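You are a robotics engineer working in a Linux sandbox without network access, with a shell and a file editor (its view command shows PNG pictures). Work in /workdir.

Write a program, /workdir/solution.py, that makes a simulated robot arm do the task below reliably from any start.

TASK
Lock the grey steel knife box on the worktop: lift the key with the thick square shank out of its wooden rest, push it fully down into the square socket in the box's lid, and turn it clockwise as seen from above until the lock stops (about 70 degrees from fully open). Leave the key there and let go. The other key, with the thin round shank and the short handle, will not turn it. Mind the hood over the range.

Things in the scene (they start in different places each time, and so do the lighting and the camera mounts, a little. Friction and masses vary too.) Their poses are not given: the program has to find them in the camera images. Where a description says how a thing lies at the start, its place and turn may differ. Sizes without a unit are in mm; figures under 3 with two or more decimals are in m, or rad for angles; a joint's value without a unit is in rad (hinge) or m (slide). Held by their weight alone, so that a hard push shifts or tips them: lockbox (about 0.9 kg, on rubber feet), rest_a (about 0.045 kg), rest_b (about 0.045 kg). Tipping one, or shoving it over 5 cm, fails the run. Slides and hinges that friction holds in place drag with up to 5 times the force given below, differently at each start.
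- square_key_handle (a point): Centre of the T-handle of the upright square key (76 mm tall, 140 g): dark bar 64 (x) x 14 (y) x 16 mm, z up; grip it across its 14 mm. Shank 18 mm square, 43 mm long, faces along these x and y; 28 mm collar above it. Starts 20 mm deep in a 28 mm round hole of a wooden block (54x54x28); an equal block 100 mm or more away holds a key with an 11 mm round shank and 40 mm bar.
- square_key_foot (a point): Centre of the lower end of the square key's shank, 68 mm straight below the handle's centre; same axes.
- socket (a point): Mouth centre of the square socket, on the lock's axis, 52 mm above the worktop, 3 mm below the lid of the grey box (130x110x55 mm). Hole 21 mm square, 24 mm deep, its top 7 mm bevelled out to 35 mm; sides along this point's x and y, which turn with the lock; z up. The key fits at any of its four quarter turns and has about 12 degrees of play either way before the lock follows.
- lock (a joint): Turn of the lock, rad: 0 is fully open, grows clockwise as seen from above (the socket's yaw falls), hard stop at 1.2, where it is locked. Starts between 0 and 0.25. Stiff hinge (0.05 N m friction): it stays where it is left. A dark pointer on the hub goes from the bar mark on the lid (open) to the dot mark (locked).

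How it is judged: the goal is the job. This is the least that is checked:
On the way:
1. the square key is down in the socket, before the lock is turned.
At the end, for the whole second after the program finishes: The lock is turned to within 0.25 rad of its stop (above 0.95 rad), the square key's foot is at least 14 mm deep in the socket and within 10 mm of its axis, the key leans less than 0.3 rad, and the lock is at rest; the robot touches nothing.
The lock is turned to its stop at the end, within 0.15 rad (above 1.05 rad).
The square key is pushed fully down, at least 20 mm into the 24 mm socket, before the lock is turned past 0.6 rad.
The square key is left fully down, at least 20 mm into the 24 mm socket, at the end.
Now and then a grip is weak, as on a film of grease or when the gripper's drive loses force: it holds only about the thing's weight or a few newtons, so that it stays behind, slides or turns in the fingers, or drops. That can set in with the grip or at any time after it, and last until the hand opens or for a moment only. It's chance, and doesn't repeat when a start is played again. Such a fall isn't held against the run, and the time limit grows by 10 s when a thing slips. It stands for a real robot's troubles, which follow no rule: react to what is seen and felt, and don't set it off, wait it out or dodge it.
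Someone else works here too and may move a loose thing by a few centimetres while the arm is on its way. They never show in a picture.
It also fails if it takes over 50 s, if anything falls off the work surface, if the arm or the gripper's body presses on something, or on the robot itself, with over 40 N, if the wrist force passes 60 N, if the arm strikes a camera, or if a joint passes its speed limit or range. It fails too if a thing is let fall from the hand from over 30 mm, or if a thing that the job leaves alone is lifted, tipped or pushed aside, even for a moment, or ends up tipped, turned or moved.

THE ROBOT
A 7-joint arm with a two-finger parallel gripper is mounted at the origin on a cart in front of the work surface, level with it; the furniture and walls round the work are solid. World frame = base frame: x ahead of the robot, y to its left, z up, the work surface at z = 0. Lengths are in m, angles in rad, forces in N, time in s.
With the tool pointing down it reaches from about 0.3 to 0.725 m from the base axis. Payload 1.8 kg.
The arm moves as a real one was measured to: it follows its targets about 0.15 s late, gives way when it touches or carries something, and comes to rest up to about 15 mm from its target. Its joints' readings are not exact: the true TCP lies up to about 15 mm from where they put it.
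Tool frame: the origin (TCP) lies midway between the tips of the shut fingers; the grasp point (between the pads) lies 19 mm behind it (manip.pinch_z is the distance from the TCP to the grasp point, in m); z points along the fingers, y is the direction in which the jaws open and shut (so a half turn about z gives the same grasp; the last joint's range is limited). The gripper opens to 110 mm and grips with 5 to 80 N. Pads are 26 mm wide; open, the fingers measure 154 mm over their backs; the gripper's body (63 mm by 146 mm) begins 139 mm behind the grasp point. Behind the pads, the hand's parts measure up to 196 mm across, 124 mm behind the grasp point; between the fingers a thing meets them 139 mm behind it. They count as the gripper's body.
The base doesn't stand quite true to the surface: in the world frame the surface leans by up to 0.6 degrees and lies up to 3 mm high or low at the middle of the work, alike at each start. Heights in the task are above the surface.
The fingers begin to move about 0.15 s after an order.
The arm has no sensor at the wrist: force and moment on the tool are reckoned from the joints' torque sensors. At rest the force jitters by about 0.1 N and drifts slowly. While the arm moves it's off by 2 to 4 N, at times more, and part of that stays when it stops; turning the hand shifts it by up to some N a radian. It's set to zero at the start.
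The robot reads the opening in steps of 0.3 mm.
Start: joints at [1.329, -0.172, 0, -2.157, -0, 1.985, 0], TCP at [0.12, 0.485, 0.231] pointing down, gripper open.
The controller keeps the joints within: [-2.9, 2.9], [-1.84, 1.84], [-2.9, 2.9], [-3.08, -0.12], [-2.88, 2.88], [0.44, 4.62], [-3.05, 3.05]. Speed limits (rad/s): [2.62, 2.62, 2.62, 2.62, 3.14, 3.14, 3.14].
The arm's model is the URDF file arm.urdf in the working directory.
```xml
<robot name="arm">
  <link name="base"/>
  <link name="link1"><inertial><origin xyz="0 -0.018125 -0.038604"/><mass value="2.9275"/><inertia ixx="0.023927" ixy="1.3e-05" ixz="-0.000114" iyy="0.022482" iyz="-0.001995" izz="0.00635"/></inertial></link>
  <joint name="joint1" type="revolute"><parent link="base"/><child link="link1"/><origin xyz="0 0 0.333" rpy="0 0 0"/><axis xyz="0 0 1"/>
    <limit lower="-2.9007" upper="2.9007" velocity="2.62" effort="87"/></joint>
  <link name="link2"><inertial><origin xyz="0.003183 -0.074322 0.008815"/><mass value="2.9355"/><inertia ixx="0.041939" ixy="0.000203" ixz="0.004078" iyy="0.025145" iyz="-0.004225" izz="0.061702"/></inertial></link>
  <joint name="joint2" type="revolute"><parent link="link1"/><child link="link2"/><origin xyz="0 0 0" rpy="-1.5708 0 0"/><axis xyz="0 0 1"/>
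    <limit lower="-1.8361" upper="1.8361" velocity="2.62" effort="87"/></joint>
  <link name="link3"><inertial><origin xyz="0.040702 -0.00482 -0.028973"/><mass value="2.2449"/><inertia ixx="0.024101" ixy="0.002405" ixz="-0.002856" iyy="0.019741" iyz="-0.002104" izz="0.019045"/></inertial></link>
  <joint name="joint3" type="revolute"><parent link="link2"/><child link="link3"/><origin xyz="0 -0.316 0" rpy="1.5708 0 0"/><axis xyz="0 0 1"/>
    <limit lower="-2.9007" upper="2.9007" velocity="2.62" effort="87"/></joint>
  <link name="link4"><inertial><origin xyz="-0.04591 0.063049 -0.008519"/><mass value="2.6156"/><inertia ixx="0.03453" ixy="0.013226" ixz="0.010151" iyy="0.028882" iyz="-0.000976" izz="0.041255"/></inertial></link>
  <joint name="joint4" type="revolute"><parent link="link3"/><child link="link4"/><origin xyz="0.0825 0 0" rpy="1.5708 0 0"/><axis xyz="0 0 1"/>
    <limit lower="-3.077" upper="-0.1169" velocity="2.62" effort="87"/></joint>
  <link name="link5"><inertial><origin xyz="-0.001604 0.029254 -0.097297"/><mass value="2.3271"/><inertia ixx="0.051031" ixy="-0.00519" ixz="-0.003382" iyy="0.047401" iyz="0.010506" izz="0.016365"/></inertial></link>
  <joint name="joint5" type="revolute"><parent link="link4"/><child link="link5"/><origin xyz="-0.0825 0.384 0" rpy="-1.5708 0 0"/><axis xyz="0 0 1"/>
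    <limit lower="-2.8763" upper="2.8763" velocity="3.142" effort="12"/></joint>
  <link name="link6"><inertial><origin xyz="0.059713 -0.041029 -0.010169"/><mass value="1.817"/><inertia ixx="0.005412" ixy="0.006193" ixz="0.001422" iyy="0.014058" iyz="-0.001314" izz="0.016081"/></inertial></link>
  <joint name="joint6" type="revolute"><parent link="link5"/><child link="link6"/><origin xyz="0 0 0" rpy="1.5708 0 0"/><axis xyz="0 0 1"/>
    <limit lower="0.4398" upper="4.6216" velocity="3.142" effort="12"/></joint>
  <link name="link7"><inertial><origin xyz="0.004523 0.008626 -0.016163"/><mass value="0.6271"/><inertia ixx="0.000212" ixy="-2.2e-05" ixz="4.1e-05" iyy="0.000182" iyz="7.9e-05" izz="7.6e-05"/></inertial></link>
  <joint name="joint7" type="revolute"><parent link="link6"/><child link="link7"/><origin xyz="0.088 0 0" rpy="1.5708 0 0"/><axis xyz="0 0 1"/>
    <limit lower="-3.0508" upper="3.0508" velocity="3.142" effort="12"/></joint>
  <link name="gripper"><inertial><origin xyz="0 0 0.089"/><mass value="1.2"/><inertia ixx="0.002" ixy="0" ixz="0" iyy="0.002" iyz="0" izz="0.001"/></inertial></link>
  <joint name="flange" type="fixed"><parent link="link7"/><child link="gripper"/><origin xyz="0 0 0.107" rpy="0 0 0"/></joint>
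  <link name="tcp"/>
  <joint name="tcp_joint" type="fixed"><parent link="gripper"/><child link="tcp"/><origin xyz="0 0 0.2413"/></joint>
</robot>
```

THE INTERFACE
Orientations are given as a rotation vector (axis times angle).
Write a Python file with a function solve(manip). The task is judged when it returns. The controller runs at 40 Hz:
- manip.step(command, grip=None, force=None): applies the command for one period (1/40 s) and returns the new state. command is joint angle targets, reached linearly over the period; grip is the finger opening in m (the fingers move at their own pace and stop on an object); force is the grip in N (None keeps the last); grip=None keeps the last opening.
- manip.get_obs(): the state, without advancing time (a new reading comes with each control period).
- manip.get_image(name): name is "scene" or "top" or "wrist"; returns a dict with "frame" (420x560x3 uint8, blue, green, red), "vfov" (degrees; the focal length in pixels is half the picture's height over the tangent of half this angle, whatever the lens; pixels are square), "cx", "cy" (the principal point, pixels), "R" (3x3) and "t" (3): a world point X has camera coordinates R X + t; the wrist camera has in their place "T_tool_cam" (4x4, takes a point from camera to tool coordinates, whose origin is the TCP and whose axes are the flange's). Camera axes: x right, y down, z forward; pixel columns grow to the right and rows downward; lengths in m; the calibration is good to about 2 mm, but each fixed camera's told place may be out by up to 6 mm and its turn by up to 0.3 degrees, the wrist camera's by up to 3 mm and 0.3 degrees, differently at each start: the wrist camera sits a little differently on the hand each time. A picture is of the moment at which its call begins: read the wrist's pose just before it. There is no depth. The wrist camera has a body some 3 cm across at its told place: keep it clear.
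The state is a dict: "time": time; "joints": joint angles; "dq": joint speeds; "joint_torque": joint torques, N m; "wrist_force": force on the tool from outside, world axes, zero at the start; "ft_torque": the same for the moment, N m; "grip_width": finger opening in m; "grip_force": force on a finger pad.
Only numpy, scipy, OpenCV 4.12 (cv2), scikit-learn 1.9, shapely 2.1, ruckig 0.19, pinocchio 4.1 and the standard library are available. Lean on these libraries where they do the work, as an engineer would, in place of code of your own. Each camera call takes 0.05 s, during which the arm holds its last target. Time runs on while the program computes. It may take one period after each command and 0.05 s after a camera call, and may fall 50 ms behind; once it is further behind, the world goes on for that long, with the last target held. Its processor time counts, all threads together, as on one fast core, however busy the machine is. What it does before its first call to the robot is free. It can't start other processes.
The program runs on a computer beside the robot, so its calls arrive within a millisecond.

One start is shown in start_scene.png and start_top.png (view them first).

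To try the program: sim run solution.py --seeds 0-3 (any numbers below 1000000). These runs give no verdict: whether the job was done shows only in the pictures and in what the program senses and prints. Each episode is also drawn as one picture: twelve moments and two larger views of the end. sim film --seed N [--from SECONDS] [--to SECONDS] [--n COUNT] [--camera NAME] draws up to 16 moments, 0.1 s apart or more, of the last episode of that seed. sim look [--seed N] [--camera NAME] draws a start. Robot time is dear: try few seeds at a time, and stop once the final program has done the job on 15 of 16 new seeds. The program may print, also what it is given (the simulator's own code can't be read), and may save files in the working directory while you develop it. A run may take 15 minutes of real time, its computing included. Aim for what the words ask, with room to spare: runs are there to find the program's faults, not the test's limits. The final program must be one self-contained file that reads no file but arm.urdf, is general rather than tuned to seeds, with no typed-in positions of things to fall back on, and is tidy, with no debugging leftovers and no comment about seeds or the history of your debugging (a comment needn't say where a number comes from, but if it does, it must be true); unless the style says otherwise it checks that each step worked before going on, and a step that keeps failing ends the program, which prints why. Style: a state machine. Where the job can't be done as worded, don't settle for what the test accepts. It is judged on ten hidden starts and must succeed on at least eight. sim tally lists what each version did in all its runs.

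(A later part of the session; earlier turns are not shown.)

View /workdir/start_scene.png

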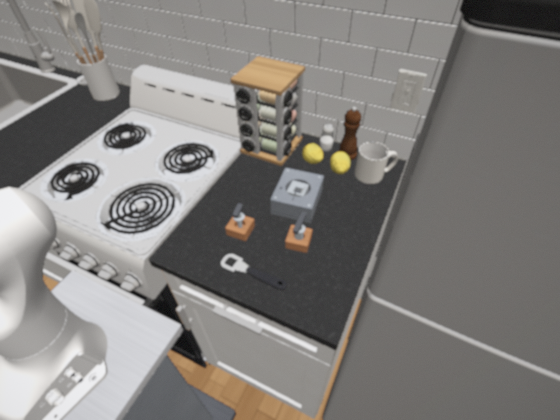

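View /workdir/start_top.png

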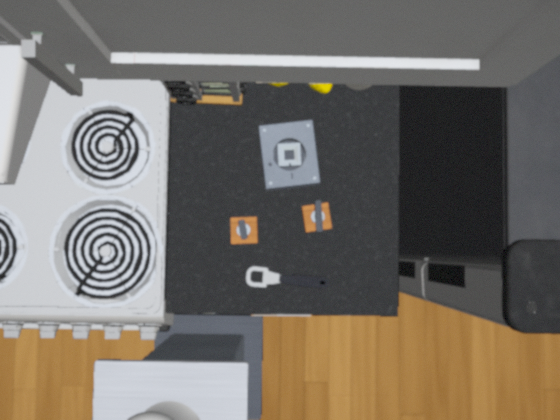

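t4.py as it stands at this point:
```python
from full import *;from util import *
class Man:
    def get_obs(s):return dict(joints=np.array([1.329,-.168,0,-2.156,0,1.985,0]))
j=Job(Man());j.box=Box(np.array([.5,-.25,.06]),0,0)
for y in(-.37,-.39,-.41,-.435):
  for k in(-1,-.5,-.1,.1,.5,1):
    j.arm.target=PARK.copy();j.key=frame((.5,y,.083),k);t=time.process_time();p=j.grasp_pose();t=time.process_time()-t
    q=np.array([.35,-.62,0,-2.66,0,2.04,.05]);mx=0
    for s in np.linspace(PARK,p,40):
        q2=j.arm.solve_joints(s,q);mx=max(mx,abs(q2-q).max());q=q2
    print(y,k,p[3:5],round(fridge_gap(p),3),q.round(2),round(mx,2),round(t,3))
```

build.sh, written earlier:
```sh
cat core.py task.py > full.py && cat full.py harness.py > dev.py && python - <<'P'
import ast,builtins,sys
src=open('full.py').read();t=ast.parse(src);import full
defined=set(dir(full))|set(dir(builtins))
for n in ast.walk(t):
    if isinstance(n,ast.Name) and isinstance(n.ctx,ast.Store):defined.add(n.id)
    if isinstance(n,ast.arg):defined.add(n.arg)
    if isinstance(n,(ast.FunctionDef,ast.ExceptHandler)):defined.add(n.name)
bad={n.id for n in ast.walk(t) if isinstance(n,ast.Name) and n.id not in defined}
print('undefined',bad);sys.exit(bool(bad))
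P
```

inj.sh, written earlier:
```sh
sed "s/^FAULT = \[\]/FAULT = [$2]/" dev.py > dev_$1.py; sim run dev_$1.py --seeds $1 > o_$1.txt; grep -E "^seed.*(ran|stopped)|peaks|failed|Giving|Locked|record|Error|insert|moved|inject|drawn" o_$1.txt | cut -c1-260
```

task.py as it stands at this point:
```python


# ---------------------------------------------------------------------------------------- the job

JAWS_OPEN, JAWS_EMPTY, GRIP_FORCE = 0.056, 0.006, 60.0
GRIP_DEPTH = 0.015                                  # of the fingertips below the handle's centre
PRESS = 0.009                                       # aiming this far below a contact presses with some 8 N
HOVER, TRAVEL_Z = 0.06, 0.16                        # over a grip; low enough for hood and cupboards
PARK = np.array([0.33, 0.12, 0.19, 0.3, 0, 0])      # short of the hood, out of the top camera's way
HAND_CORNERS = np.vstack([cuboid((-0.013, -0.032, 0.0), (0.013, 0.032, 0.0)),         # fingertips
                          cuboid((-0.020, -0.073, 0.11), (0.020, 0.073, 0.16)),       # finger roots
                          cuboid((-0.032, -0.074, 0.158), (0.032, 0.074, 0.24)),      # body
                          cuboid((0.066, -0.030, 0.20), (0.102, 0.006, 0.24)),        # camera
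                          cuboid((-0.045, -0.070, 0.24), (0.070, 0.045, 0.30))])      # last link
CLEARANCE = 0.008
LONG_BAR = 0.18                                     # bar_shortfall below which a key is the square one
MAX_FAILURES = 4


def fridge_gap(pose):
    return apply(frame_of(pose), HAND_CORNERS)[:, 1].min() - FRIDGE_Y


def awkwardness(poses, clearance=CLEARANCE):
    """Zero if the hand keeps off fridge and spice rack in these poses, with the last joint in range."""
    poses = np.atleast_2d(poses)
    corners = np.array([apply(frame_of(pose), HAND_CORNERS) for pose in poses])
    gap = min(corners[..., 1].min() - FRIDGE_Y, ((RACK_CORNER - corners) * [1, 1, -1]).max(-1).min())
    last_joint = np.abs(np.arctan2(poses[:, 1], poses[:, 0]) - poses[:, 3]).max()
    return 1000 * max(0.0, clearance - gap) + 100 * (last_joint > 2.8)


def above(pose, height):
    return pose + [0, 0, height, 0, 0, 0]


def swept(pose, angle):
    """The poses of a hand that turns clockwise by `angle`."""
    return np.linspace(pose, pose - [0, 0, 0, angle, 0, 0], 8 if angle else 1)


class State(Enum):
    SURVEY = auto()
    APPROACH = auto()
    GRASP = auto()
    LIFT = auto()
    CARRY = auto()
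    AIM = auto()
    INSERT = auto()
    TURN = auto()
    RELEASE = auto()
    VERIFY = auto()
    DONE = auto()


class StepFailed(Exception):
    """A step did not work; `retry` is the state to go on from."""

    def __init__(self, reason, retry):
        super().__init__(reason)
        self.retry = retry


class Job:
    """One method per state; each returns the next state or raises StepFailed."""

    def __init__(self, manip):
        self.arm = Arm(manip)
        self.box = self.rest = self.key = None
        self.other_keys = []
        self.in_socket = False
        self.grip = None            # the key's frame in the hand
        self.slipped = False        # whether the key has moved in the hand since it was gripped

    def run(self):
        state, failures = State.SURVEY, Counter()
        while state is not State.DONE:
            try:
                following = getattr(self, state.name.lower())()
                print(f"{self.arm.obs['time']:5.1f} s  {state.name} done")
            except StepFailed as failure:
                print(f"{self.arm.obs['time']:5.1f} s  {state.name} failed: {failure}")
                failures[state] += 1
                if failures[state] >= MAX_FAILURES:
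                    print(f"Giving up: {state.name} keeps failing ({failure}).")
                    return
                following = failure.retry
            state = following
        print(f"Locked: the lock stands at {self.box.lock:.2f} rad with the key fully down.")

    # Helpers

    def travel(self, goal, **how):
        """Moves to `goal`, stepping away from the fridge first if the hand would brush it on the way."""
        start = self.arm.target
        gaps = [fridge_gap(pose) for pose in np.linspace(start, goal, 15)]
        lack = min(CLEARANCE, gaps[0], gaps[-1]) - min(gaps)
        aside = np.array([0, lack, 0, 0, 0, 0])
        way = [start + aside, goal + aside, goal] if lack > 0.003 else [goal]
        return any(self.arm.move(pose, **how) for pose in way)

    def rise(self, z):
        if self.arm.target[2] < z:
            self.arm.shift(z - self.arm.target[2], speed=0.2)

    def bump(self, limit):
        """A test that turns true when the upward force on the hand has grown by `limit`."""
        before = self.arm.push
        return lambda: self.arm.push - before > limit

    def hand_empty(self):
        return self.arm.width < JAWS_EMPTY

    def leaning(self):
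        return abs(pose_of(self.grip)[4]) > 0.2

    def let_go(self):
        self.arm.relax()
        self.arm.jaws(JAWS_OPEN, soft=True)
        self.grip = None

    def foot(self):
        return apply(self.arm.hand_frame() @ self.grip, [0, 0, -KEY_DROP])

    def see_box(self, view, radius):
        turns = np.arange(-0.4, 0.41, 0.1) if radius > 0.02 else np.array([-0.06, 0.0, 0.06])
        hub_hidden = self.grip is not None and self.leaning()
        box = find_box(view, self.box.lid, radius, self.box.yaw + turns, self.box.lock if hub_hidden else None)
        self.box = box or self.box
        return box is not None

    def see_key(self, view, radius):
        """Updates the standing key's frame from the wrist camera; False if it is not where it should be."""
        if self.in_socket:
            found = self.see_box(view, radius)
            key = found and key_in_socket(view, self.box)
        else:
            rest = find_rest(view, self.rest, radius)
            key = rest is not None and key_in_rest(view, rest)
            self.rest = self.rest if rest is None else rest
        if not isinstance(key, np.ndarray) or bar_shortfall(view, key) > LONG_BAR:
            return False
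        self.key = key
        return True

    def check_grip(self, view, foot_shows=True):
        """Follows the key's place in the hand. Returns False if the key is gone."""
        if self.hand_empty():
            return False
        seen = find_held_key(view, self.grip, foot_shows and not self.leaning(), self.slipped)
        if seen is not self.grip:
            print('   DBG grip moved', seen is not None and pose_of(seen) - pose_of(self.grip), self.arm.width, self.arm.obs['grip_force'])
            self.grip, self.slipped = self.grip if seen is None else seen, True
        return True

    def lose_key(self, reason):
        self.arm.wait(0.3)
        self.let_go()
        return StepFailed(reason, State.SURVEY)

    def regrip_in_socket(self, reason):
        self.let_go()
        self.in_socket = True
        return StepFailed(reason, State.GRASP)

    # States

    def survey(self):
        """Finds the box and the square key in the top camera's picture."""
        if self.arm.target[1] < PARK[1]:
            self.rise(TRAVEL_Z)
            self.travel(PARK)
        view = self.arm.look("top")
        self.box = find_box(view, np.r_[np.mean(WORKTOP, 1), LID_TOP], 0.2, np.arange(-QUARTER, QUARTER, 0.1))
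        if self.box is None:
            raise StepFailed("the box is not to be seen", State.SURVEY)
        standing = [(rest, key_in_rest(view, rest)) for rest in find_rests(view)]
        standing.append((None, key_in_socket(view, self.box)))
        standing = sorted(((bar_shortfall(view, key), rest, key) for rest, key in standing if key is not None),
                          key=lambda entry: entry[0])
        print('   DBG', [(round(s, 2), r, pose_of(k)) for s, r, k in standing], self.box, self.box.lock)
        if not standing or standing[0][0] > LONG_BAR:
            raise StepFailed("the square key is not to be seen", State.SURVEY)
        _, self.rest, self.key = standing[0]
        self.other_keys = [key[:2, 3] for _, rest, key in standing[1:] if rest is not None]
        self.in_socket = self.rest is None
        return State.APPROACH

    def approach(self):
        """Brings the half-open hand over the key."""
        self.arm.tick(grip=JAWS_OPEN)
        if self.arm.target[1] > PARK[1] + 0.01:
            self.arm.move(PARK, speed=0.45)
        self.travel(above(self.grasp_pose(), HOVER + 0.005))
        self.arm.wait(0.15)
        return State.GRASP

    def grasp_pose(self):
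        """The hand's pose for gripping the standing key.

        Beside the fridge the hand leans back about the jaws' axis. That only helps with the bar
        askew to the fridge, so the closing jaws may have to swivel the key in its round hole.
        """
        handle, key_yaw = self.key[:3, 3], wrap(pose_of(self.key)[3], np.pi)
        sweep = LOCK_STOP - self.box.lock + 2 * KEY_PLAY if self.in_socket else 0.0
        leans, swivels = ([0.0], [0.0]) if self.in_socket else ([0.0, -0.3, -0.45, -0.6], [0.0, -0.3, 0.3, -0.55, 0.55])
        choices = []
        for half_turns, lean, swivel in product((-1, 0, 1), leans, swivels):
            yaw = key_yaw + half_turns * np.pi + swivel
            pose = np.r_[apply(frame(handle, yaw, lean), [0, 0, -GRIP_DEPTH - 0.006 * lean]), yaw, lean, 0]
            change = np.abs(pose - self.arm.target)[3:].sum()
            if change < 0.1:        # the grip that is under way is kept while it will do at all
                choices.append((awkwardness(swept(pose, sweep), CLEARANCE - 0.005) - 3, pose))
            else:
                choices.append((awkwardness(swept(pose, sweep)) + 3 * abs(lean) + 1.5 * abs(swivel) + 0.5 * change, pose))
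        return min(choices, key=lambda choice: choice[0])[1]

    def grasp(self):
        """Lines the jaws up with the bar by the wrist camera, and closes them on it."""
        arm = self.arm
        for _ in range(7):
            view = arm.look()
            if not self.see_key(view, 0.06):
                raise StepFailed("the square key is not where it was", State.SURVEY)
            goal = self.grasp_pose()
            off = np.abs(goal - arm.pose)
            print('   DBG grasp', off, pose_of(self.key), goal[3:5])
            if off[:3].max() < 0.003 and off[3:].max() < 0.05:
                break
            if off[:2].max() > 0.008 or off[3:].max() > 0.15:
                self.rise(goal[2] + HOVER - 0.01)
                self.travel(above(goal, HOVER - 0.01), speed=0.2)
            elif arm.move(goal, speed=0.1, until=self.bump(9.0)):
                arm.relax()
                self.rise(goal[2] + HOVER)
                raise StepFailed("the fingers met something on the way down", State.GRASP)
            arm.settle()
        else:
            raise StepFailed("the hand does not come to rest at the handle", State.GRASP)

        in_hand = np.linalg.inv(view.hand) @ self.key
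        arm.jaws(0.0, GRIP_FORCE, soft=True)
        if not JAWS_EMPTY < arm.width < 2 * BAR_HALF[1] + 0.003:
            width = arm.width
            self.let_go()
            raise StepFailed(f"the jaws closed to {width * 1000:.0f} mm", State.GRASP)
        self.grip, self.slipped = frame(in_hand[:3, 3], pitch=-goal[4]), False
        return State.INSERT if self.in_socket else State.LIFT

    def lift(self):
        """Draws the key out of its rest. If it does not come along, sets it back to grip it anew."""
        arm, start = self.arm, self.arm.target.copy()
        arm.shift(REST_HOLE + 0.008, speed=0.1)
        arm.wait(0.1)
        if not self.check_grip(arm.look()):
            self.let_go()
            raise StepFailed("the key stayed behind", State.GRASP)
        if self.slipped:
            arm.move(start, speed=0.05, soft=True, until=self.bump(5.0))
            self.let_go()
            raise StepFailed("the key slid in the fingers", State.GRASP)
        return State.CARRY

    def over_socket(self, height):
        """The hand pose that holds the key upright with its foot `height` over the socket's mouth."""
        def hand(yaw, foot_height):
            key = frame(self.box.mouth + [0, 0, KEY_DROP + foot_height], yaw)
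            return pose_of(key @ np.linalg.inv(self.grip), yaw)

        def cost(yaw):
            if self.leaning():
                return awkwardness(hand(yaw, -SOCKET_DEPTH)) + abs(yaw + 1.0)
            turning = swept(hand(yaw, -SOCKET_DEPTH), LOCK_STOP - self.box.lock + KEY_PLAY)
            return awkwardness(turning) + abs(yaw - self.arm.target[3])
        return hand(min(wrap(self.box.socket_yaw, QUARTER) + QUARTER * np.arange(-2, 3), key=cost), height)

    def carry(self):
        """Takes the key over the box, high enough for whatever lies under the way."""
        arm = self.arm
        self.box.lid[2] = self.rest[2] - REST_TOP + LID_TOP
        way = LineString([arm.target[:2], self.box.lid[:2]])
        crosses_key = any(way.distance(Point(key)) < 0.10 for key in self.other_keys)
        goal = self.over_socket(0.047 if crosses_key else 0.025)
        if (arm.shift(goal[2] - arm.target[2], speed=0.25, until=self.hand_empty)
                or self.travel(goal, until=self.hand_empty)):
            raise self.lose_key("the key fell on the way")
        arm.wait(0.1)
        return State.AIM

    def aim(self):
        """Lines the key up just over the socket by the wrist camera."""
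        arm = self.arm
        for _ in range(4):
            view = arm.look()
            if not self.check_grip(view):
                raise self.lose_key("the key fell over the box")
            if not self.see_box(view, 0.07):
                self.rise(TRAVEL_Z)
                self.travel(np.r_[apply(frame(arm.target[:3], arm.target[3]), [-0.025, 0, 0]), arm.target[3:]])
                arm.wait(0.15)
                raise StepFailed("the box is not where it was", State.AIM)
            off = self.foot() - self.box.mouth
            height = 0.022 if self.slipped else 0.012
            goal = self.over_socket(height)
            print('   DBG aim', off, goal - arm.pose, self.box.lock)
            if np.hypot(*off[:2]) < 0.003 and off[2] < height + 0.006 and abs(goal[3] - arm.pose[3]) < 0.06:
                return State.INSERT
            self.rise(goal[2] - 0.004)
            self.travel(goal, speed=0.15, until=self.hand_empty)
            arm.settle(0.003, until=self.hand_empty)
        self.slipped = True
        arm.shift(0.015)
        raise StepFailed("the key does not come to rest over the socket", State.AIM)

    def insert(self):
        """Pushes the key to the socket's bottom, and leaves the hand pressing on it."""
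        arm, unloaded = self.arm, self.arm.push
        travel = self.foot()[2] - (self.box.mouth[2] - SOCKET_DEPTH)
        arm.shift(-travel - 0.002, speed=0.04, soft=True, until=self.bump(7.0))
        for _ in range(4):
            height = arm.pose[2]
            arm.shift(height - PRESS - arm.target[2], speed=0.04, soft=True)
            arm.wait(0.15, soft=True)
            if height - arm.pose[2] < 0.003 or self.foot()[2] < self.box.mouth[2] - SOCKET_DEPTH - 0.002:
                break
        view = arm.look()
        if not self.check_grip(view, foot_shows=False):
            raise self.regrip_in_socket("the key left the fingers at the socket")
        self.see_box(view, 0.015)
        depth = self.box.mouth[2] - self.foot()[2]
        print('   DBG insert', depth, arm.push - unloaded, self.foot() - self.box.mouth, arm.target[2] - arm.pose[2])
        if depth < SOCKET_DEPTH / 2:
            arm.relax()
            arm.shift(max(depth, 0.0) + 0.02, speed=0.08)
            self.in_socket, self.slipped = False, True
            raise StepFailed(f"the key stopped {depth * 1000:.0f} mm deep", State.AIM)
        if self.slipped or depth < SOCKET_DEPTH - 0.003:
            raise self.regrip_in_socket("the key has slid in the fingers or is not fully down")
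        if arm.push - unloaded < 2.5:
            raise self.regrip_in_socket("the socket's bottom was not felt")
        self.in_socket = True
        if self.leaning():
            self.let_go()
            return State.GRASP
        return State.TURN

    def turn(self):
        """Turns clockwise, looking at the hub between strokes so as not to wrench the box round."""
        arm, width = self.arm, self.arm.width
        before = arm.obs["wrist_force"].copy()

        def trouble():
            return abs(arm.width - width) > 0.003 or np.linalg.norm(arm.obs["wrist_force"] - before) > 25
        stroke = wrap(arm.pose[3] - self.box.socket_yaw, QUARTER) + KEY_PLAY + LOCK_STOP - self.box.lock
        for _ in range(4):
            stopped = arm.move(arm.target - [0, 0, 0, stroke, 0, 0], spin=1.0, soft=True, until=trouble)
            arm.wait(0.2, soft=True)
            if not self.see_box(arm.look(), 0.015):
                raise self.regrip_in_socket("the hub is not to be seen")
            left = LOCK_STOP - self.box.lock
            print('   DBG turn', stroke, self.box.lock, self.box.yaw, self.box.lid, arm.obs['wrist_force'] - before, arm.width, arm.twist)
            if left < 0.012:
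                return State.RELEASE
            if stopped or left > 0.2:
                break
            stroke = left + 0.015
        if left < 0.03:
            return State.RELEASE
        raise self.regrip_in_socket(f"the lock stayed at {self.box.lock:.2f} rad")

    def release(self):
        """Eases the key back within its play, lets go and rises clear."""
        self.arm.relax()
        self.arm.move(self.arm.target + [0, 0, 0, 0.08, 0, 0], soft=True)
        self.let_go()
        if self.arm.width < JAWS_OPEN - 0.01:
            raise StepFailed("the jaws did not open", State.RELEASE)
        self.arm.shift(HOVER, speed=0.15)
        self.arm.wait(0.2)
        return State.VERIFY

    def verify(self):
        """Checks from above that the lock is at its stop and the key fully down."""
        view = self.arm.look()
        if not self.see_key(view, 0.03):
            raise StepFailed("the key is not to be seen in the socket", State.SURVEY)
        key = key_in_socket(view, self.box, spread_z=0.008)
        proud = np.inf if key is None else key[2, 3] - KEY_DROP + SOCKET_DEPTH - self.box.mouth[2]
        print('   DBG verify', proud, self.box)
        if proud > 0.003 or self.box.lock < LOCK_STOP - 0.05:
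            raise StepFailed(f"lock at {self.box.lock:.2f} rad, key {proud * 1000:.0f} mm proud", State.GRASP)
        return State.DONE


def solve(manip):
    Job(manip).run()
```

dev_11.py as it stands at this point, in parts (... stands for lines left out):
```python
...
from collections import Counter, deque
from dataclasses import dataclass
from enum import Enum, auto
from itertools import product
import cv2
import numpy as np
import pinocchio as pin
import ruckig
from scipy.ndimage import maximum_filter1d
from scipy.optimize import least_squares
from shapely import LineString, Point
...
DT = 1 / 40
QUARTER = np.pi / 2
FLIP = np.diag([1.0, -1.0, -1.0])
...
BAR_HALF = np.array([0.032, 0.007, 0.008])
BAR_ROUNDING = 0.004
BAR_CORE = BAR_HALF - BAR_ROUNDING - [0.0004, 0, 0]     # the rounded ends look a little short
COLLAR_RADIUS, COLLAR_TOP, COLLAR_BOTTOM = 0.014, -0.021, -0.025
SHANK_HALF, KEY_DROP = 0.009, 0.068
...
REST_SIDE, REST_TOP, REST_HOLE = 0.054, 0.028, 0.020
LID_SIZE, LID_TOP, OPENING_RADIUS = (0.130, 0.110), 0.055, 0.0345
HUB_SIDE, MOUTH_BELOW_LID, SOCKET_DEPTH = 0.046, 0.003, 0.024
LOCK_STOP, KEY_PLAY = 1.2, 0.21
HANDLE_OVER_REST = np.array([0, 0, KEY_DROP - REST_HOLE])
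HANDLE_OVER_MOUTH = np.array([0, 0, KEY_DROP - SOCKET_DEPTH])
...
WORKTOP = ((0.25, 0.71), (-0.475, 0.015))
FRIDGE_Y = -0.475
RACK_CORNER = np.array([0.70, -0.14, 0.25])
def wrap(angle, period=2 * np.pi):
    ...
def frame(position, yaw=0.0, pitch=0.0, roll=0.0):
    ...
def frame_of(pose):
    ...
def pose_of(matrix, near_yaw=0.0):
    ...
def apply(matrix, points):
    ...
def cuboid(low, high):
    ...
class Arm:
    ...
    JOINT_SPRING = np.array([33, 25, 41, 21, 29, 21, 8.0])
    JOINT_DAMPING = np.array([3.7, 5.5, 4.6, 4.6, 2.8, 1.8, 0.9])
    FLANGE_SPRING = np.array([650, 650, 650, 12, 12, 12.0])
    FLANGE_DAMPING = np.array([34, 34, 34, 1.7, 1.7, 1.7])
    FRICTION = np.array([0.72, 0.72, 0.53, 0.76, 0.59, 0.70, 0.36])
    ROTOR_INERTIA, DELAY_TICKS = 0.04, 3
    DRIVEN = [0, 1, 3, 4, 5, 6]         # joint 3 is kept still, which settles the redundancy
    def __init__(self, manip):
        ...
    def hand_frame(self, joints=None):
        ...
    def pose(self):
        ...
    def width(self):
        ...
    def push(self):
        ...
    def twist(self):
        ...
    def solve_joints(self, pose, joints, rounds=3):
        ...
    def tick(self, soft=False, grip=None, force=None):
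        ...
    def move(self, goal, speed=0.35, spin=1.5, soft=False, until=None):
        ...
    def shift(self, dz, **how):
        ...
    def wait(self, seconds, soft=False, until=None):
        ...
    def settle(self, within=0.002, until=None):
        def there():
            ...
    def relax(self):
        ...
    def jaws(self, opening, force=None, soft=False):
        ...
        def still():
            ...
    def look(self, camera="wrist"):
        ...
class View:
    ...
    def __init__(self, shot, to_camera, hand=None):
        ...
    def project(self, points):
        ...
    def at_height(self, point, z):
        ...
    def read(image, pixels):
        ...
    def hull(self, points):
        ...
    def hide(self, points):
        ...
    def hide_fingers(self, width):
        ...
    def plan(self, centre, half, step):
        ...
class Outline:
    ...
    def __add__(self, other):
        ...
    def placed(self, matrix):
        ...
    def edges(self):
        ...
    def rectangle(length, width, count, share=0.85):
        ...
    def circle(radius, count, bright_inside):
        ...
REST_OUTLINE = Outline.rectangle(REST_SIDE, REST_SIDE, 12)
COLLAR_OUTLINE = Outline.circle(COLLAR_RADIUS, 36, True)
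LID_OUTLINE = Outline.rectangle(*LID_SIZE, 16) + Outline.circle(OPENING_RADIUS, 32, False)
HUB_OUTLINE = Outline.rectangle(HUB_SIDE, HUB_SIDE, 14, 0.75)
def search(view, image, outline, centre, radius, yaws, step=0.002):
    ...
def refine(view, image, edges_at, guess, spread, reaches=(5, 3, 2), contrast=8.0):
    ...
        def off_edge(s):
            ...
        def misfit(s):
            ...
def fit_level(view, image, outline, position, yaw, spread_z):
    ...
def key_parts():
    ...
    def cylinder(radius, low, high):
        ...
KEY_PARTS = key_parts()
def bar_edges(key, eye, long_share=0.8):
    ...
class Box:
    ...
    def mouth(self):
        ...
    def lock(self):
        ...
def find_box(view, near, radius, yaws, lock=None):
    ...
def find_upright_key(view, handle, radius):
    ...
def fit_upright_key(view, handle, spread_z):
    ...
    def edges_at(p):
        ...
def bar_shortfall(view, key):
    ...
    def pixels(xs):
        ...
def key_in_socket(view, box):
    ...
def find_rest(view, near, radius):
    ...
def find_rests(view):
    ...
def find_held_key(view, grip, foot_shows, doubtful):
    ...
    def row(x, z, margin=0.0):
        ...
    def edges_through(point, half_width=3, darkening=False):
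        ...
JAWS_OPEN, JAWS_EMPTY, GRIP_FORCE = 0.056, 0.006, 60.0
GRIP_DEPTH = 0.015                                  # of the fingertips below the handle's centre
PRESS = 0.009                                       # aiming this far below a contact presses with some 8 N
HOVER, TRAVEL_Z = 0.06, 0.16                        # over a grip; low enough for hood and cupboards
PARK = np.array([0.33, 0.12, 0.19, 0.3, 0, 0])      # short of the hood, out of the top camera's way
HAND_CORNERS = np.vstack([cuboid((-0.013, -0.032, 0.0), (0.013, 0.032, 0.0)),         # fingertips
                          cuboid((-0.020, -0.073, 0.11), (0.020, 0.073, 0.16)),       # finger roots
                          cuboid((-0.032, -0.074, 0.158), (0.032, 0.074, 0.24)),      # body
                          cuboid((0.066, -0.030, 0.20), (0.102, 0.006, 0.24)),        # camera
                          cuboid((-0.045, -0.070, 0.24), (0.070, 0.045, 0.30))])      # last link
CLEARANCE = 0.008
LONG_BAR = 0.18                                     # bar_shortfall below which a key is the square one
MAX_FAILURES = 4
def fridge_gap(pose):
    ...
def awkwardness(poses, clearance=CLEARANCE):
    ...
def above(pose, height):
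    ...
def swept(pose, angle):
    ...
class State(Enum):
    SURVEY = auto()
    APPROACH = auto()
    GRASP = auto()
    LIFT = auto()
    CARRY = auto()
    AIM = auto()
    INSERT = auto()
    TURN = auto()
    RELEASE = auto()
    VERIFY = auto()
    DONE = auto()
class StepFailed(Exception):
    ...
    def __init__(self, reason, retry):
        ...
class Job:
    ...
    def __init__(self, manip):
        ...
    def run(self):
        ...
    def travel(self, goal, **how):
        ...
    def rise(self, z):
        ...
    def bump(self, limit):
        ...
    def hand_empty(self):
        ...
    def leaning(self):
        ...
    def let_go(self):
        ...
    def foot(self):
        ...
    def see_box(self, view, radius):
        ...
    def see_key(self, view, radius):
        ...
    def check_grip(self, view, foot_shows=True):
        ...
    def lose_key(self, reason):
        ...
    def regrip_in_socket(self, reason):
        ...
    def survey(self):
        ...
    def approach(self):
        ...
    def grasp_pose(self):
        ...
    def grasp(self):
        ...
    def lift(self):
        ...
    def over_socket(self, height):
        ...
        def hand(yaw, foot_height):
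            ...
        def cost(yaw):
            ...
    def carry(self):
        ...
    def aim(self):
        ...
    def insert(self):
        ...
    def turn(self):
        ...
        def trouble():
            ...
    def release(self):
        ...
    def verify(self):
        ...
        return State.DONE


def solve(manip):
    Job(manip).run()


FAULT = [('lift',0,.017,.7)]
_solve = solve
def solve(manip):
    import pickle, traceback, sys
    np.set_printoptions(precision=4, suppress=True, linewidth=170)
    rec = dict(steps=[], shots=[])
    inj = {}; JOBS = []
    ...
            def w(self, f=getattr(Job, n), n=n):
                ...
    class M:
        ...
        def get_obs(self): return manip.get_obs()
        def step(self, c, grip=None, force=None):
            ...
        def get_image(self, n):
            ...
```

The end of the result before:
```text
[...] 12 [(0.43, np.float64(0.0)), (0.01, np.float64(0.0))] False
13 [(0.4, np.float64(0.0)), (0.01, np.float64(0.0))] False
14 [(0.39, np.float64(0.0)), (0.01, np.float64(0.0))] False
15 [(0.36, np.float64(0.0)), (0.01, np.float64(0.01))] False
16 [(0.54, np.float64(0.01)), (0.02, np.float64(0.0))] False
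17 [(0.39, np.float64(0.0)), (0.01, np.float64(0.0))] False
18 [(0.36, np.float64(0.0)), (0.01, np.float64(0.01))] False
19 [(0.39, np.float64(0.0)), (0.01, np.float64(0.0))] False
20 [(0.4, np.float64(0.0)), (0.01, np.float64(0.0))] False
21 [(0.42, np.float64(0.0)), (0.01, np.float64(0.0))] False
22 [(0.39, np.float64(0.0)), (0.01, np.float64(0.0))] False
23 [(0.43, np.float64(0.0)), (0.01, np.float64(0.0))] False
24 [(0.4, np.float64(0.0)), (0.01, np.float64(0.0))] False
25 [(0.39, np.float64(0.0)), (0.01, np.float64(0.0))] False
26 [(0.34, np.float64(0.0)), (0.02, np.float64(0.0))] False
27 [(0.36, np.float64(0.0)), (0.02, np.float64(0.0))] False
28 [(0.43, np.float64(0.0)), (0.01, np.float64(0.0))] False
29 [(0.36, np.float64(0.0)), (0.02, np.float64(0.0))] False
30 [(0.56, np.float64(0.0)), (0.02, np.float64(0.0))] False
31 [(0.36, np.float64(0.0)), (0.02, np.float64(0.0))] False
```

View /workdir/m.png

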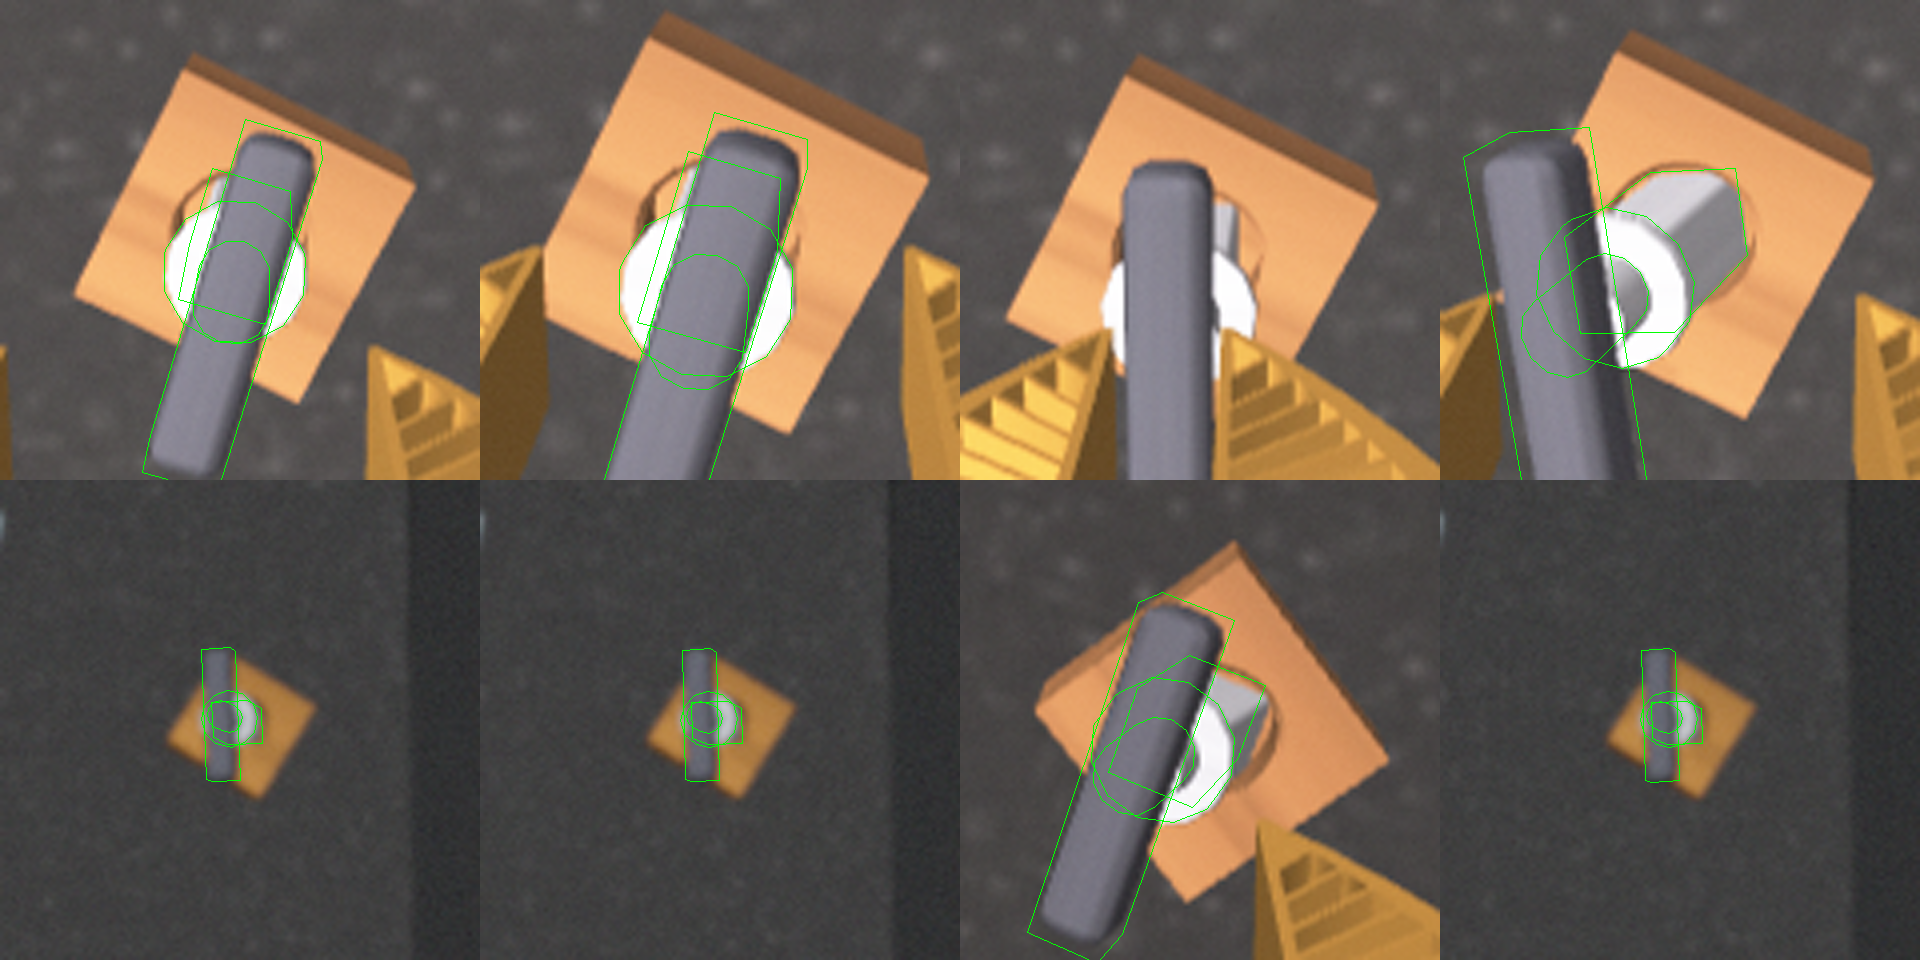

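```bash
cd /workdir; python - <<'E'
s=open('task.py').read()
a=s.index("    def grasp_pose");b=s.index("    def grasp(self")
s=s[:a]+'''    def grasp_pose(self):
        """The hand's pose for gripping the standing key, along the key's own axis if there is room.

        Beside the fridge the hand leans back about the jaws' axis. That only helps with the bar
        askew to the fridge, so the closing jaws may have to swivel the key in its round hole.
        """
        upright = frame(self.key[:3, 3], pose_of(self.key)[3])
        if self.in_socket:
            sweep, ways = LOCK_STOP - self.box.lock + 2 * KEY_PLAY, [(upright, 0.0, 0.0)]
        else:
            sweep, ways = 0.0, list(product([upright], (0.0, -0.3, -0.45, -0.6), (0.0, -0.3, 0.3, -0.55, 0.55)))
            ways += [(self.key, 0.0, 0.0)] if self.key[2, 2] < np.cos(0.08) else []
        choices = []
        for (key, lean, swivel), half_turns in product(ways, (-1, 0, 1)):
            turn = half_turns * np.pi + swivel
            hand = key @ frame((0, 0, 0), turn, lean) @ frame((0, 0, -GRIP_DEPTH - 0.006 * lean))
            pose = pose_of(hand, pose_of(key)[3] + turn)
            change = np.abs(pose - self.arm.target)[3:].sum()
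            under_way = change < 0.1        # such a grip is kept while it will do at all
            effort = 3 * abs(lean) + 1.5 * abs(swivel) + 0.5 * change - 3 * under_way - 6 * (key is self.key)
            choices.append((awkwardness(swept(pose, sweep), CLEARANCE - 0.005 * under_way) + effort, pose))
        return min(choices, key=lambda choice: choice[0])[1]

'''+s[b:]
s=s.replace("frame(in_hand[:3, 3], pitch=-goal[4]), False","frame(in_hand[:3, 3], pitch=np.arctan2(in_hand[0, 2], in_hand[2, 2])), False")
a=s.index("        arm, start = self.arm, self.arm.target.copy()");b=s.index("        if self.slipped:\n            arm.move(start")
s=s[:a]+'''        arm, start, width = self.arm, self.arm.target.copy(), self.arm.width
        along_key = (arm.hand_frame() @ self.grip)[:3, 2]
        arm.move(start + np.r_[(REST_HOLE + 0.008) * along_key, 0, 0, 0], speed=0.1)
        arm.wait(0.1)
        if abs(arm.width - width) > 0.003 or not self.check_grip(arm.look()):
            self.let_go()
            raise StepFailed("the key stayed behind", State.GRASP)
'''+s[b:]
s=s.replace('''        self.arm.jaws(JAWS_OPEN, soft=True)
''','''        self.arm.jaws(JAWS_OPEN, soft=True)
''')
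s=s.replace("        self.arm.wait(0.3)\n        self.let_go()","        self.let_go()")
s=s.replace('''            if not self.see_key(view, 0.06):
                raise StepFailed("the square key is not where it was", State.SURVEY)''','''            if not self.see_key(view, 0.06):
                if arm.target[2] > self.key[2, 3] + 0.02:
                    raise StepFailed("the square key is not where it was", State.SURVEY)
                self.rise(self.key[2, 3] + HOVER)       # the fingers may be hiding it
                arm.wait(0.15)
                continue''')
s=s.replace('''        self.in_socket = True
        return StepFailed(reason, State.GRASP)''','''        self.in_socket, self.key = True, standing_key(self.box.mouth - [0, 0, SOCKET_DEPTH], (0, 0), 0.0)
        return StepFailed(reason, State.GRASP)''')
s=s.replace('''        self.in_socket = True
        if self.leaning():''','''        self.in_socket, self.key = True, arm.hand_frame() @ self.grip
        if self.leaning():''')
open('task.py','w').write(s)
E
bash build.sh && python t4.py | tail -3 && { sed "s/            self.let_go()\n            raise StepFailed(\"the key stayed/XX/" dev.py >/dev/null; cp dev.py dev0.py; sed -i 's/abs(arm.width - width) > 0.003 or not self.check_grip/not self.check_grip/' dev.py; bash inj.sh 11 "('lift',0,.017,.7)"; cp dev0.py dev.py; bash inj.sh 18 "('lift',0.2,.017,.5)"; }
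```

```text
undefined set()
-0.435 0.1 [-2.4916 -0.6   ] 0.004 [-0.47  0.72  0.   -1.38 -0.55  1.78  2.23] 0.14 0.003
-0.435 0.5 [-2.0916 -0.45  ] 0.009 [-0.53  0.47  0.   -1.78 -0.56  2.18  1.9 ] 0.08 0.003
-0.435 1 [-2.1416 -0.45  ] 0.008 [-0.53  0.49  0.   -1.75 -0.55  2.15  1.93] 0.09 0.003
seed 11: ran (20.55 s, 0.3 s of it while the program computed)
  peaks (forces smoothed over 0.04 s; joint_speed as a share of its limit): {'wrist_N': 9.97, 'joint_speed': 0.54}
    inject plan ('lift', 0, 0.017, 0.7)
       DBG grip moved [ 0.0035  0.     -0.012   0.     -0.08    0.    ] 0.016988 0.0
      7.3 s  LIFT failed: the key slid in the fingers
       DBG insert 0.021406982310950555 12.895576342240028 [ 0.0004  0.0001 -0.0214] -0.009055262405390063
    Locked: the lock stands at 1.20 rad with the key fully down.
    record 32
seed 11 drawn, picture: /workdir/pics/film_35_11.png
seed 18: ran (18.37 s, 0.32 s of it while the program computed)
  peaks (forces smoothed over 0.04 s; joint_speed as a share of its limit): {'wrist_N': 9.51, 'joint_speed': 0.68}; upsets: ['lockbox was moved 35 mm at 2.7 s']
    inject plan ('lift', 0.2, 0.017, 0.5)
      7.2 s  LIFT failed: the key stayed behind
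       DBG insert 0.02174225471694878 10.212938225075234 [-0.0004 -0.0008 -0.0217] -0.009051111063086426
    Locked: the lock stands at 1.20 rad with the key fully down.
    record 33
seed 18 drawn, picture: /workdir/pics/film_36_18.png
```

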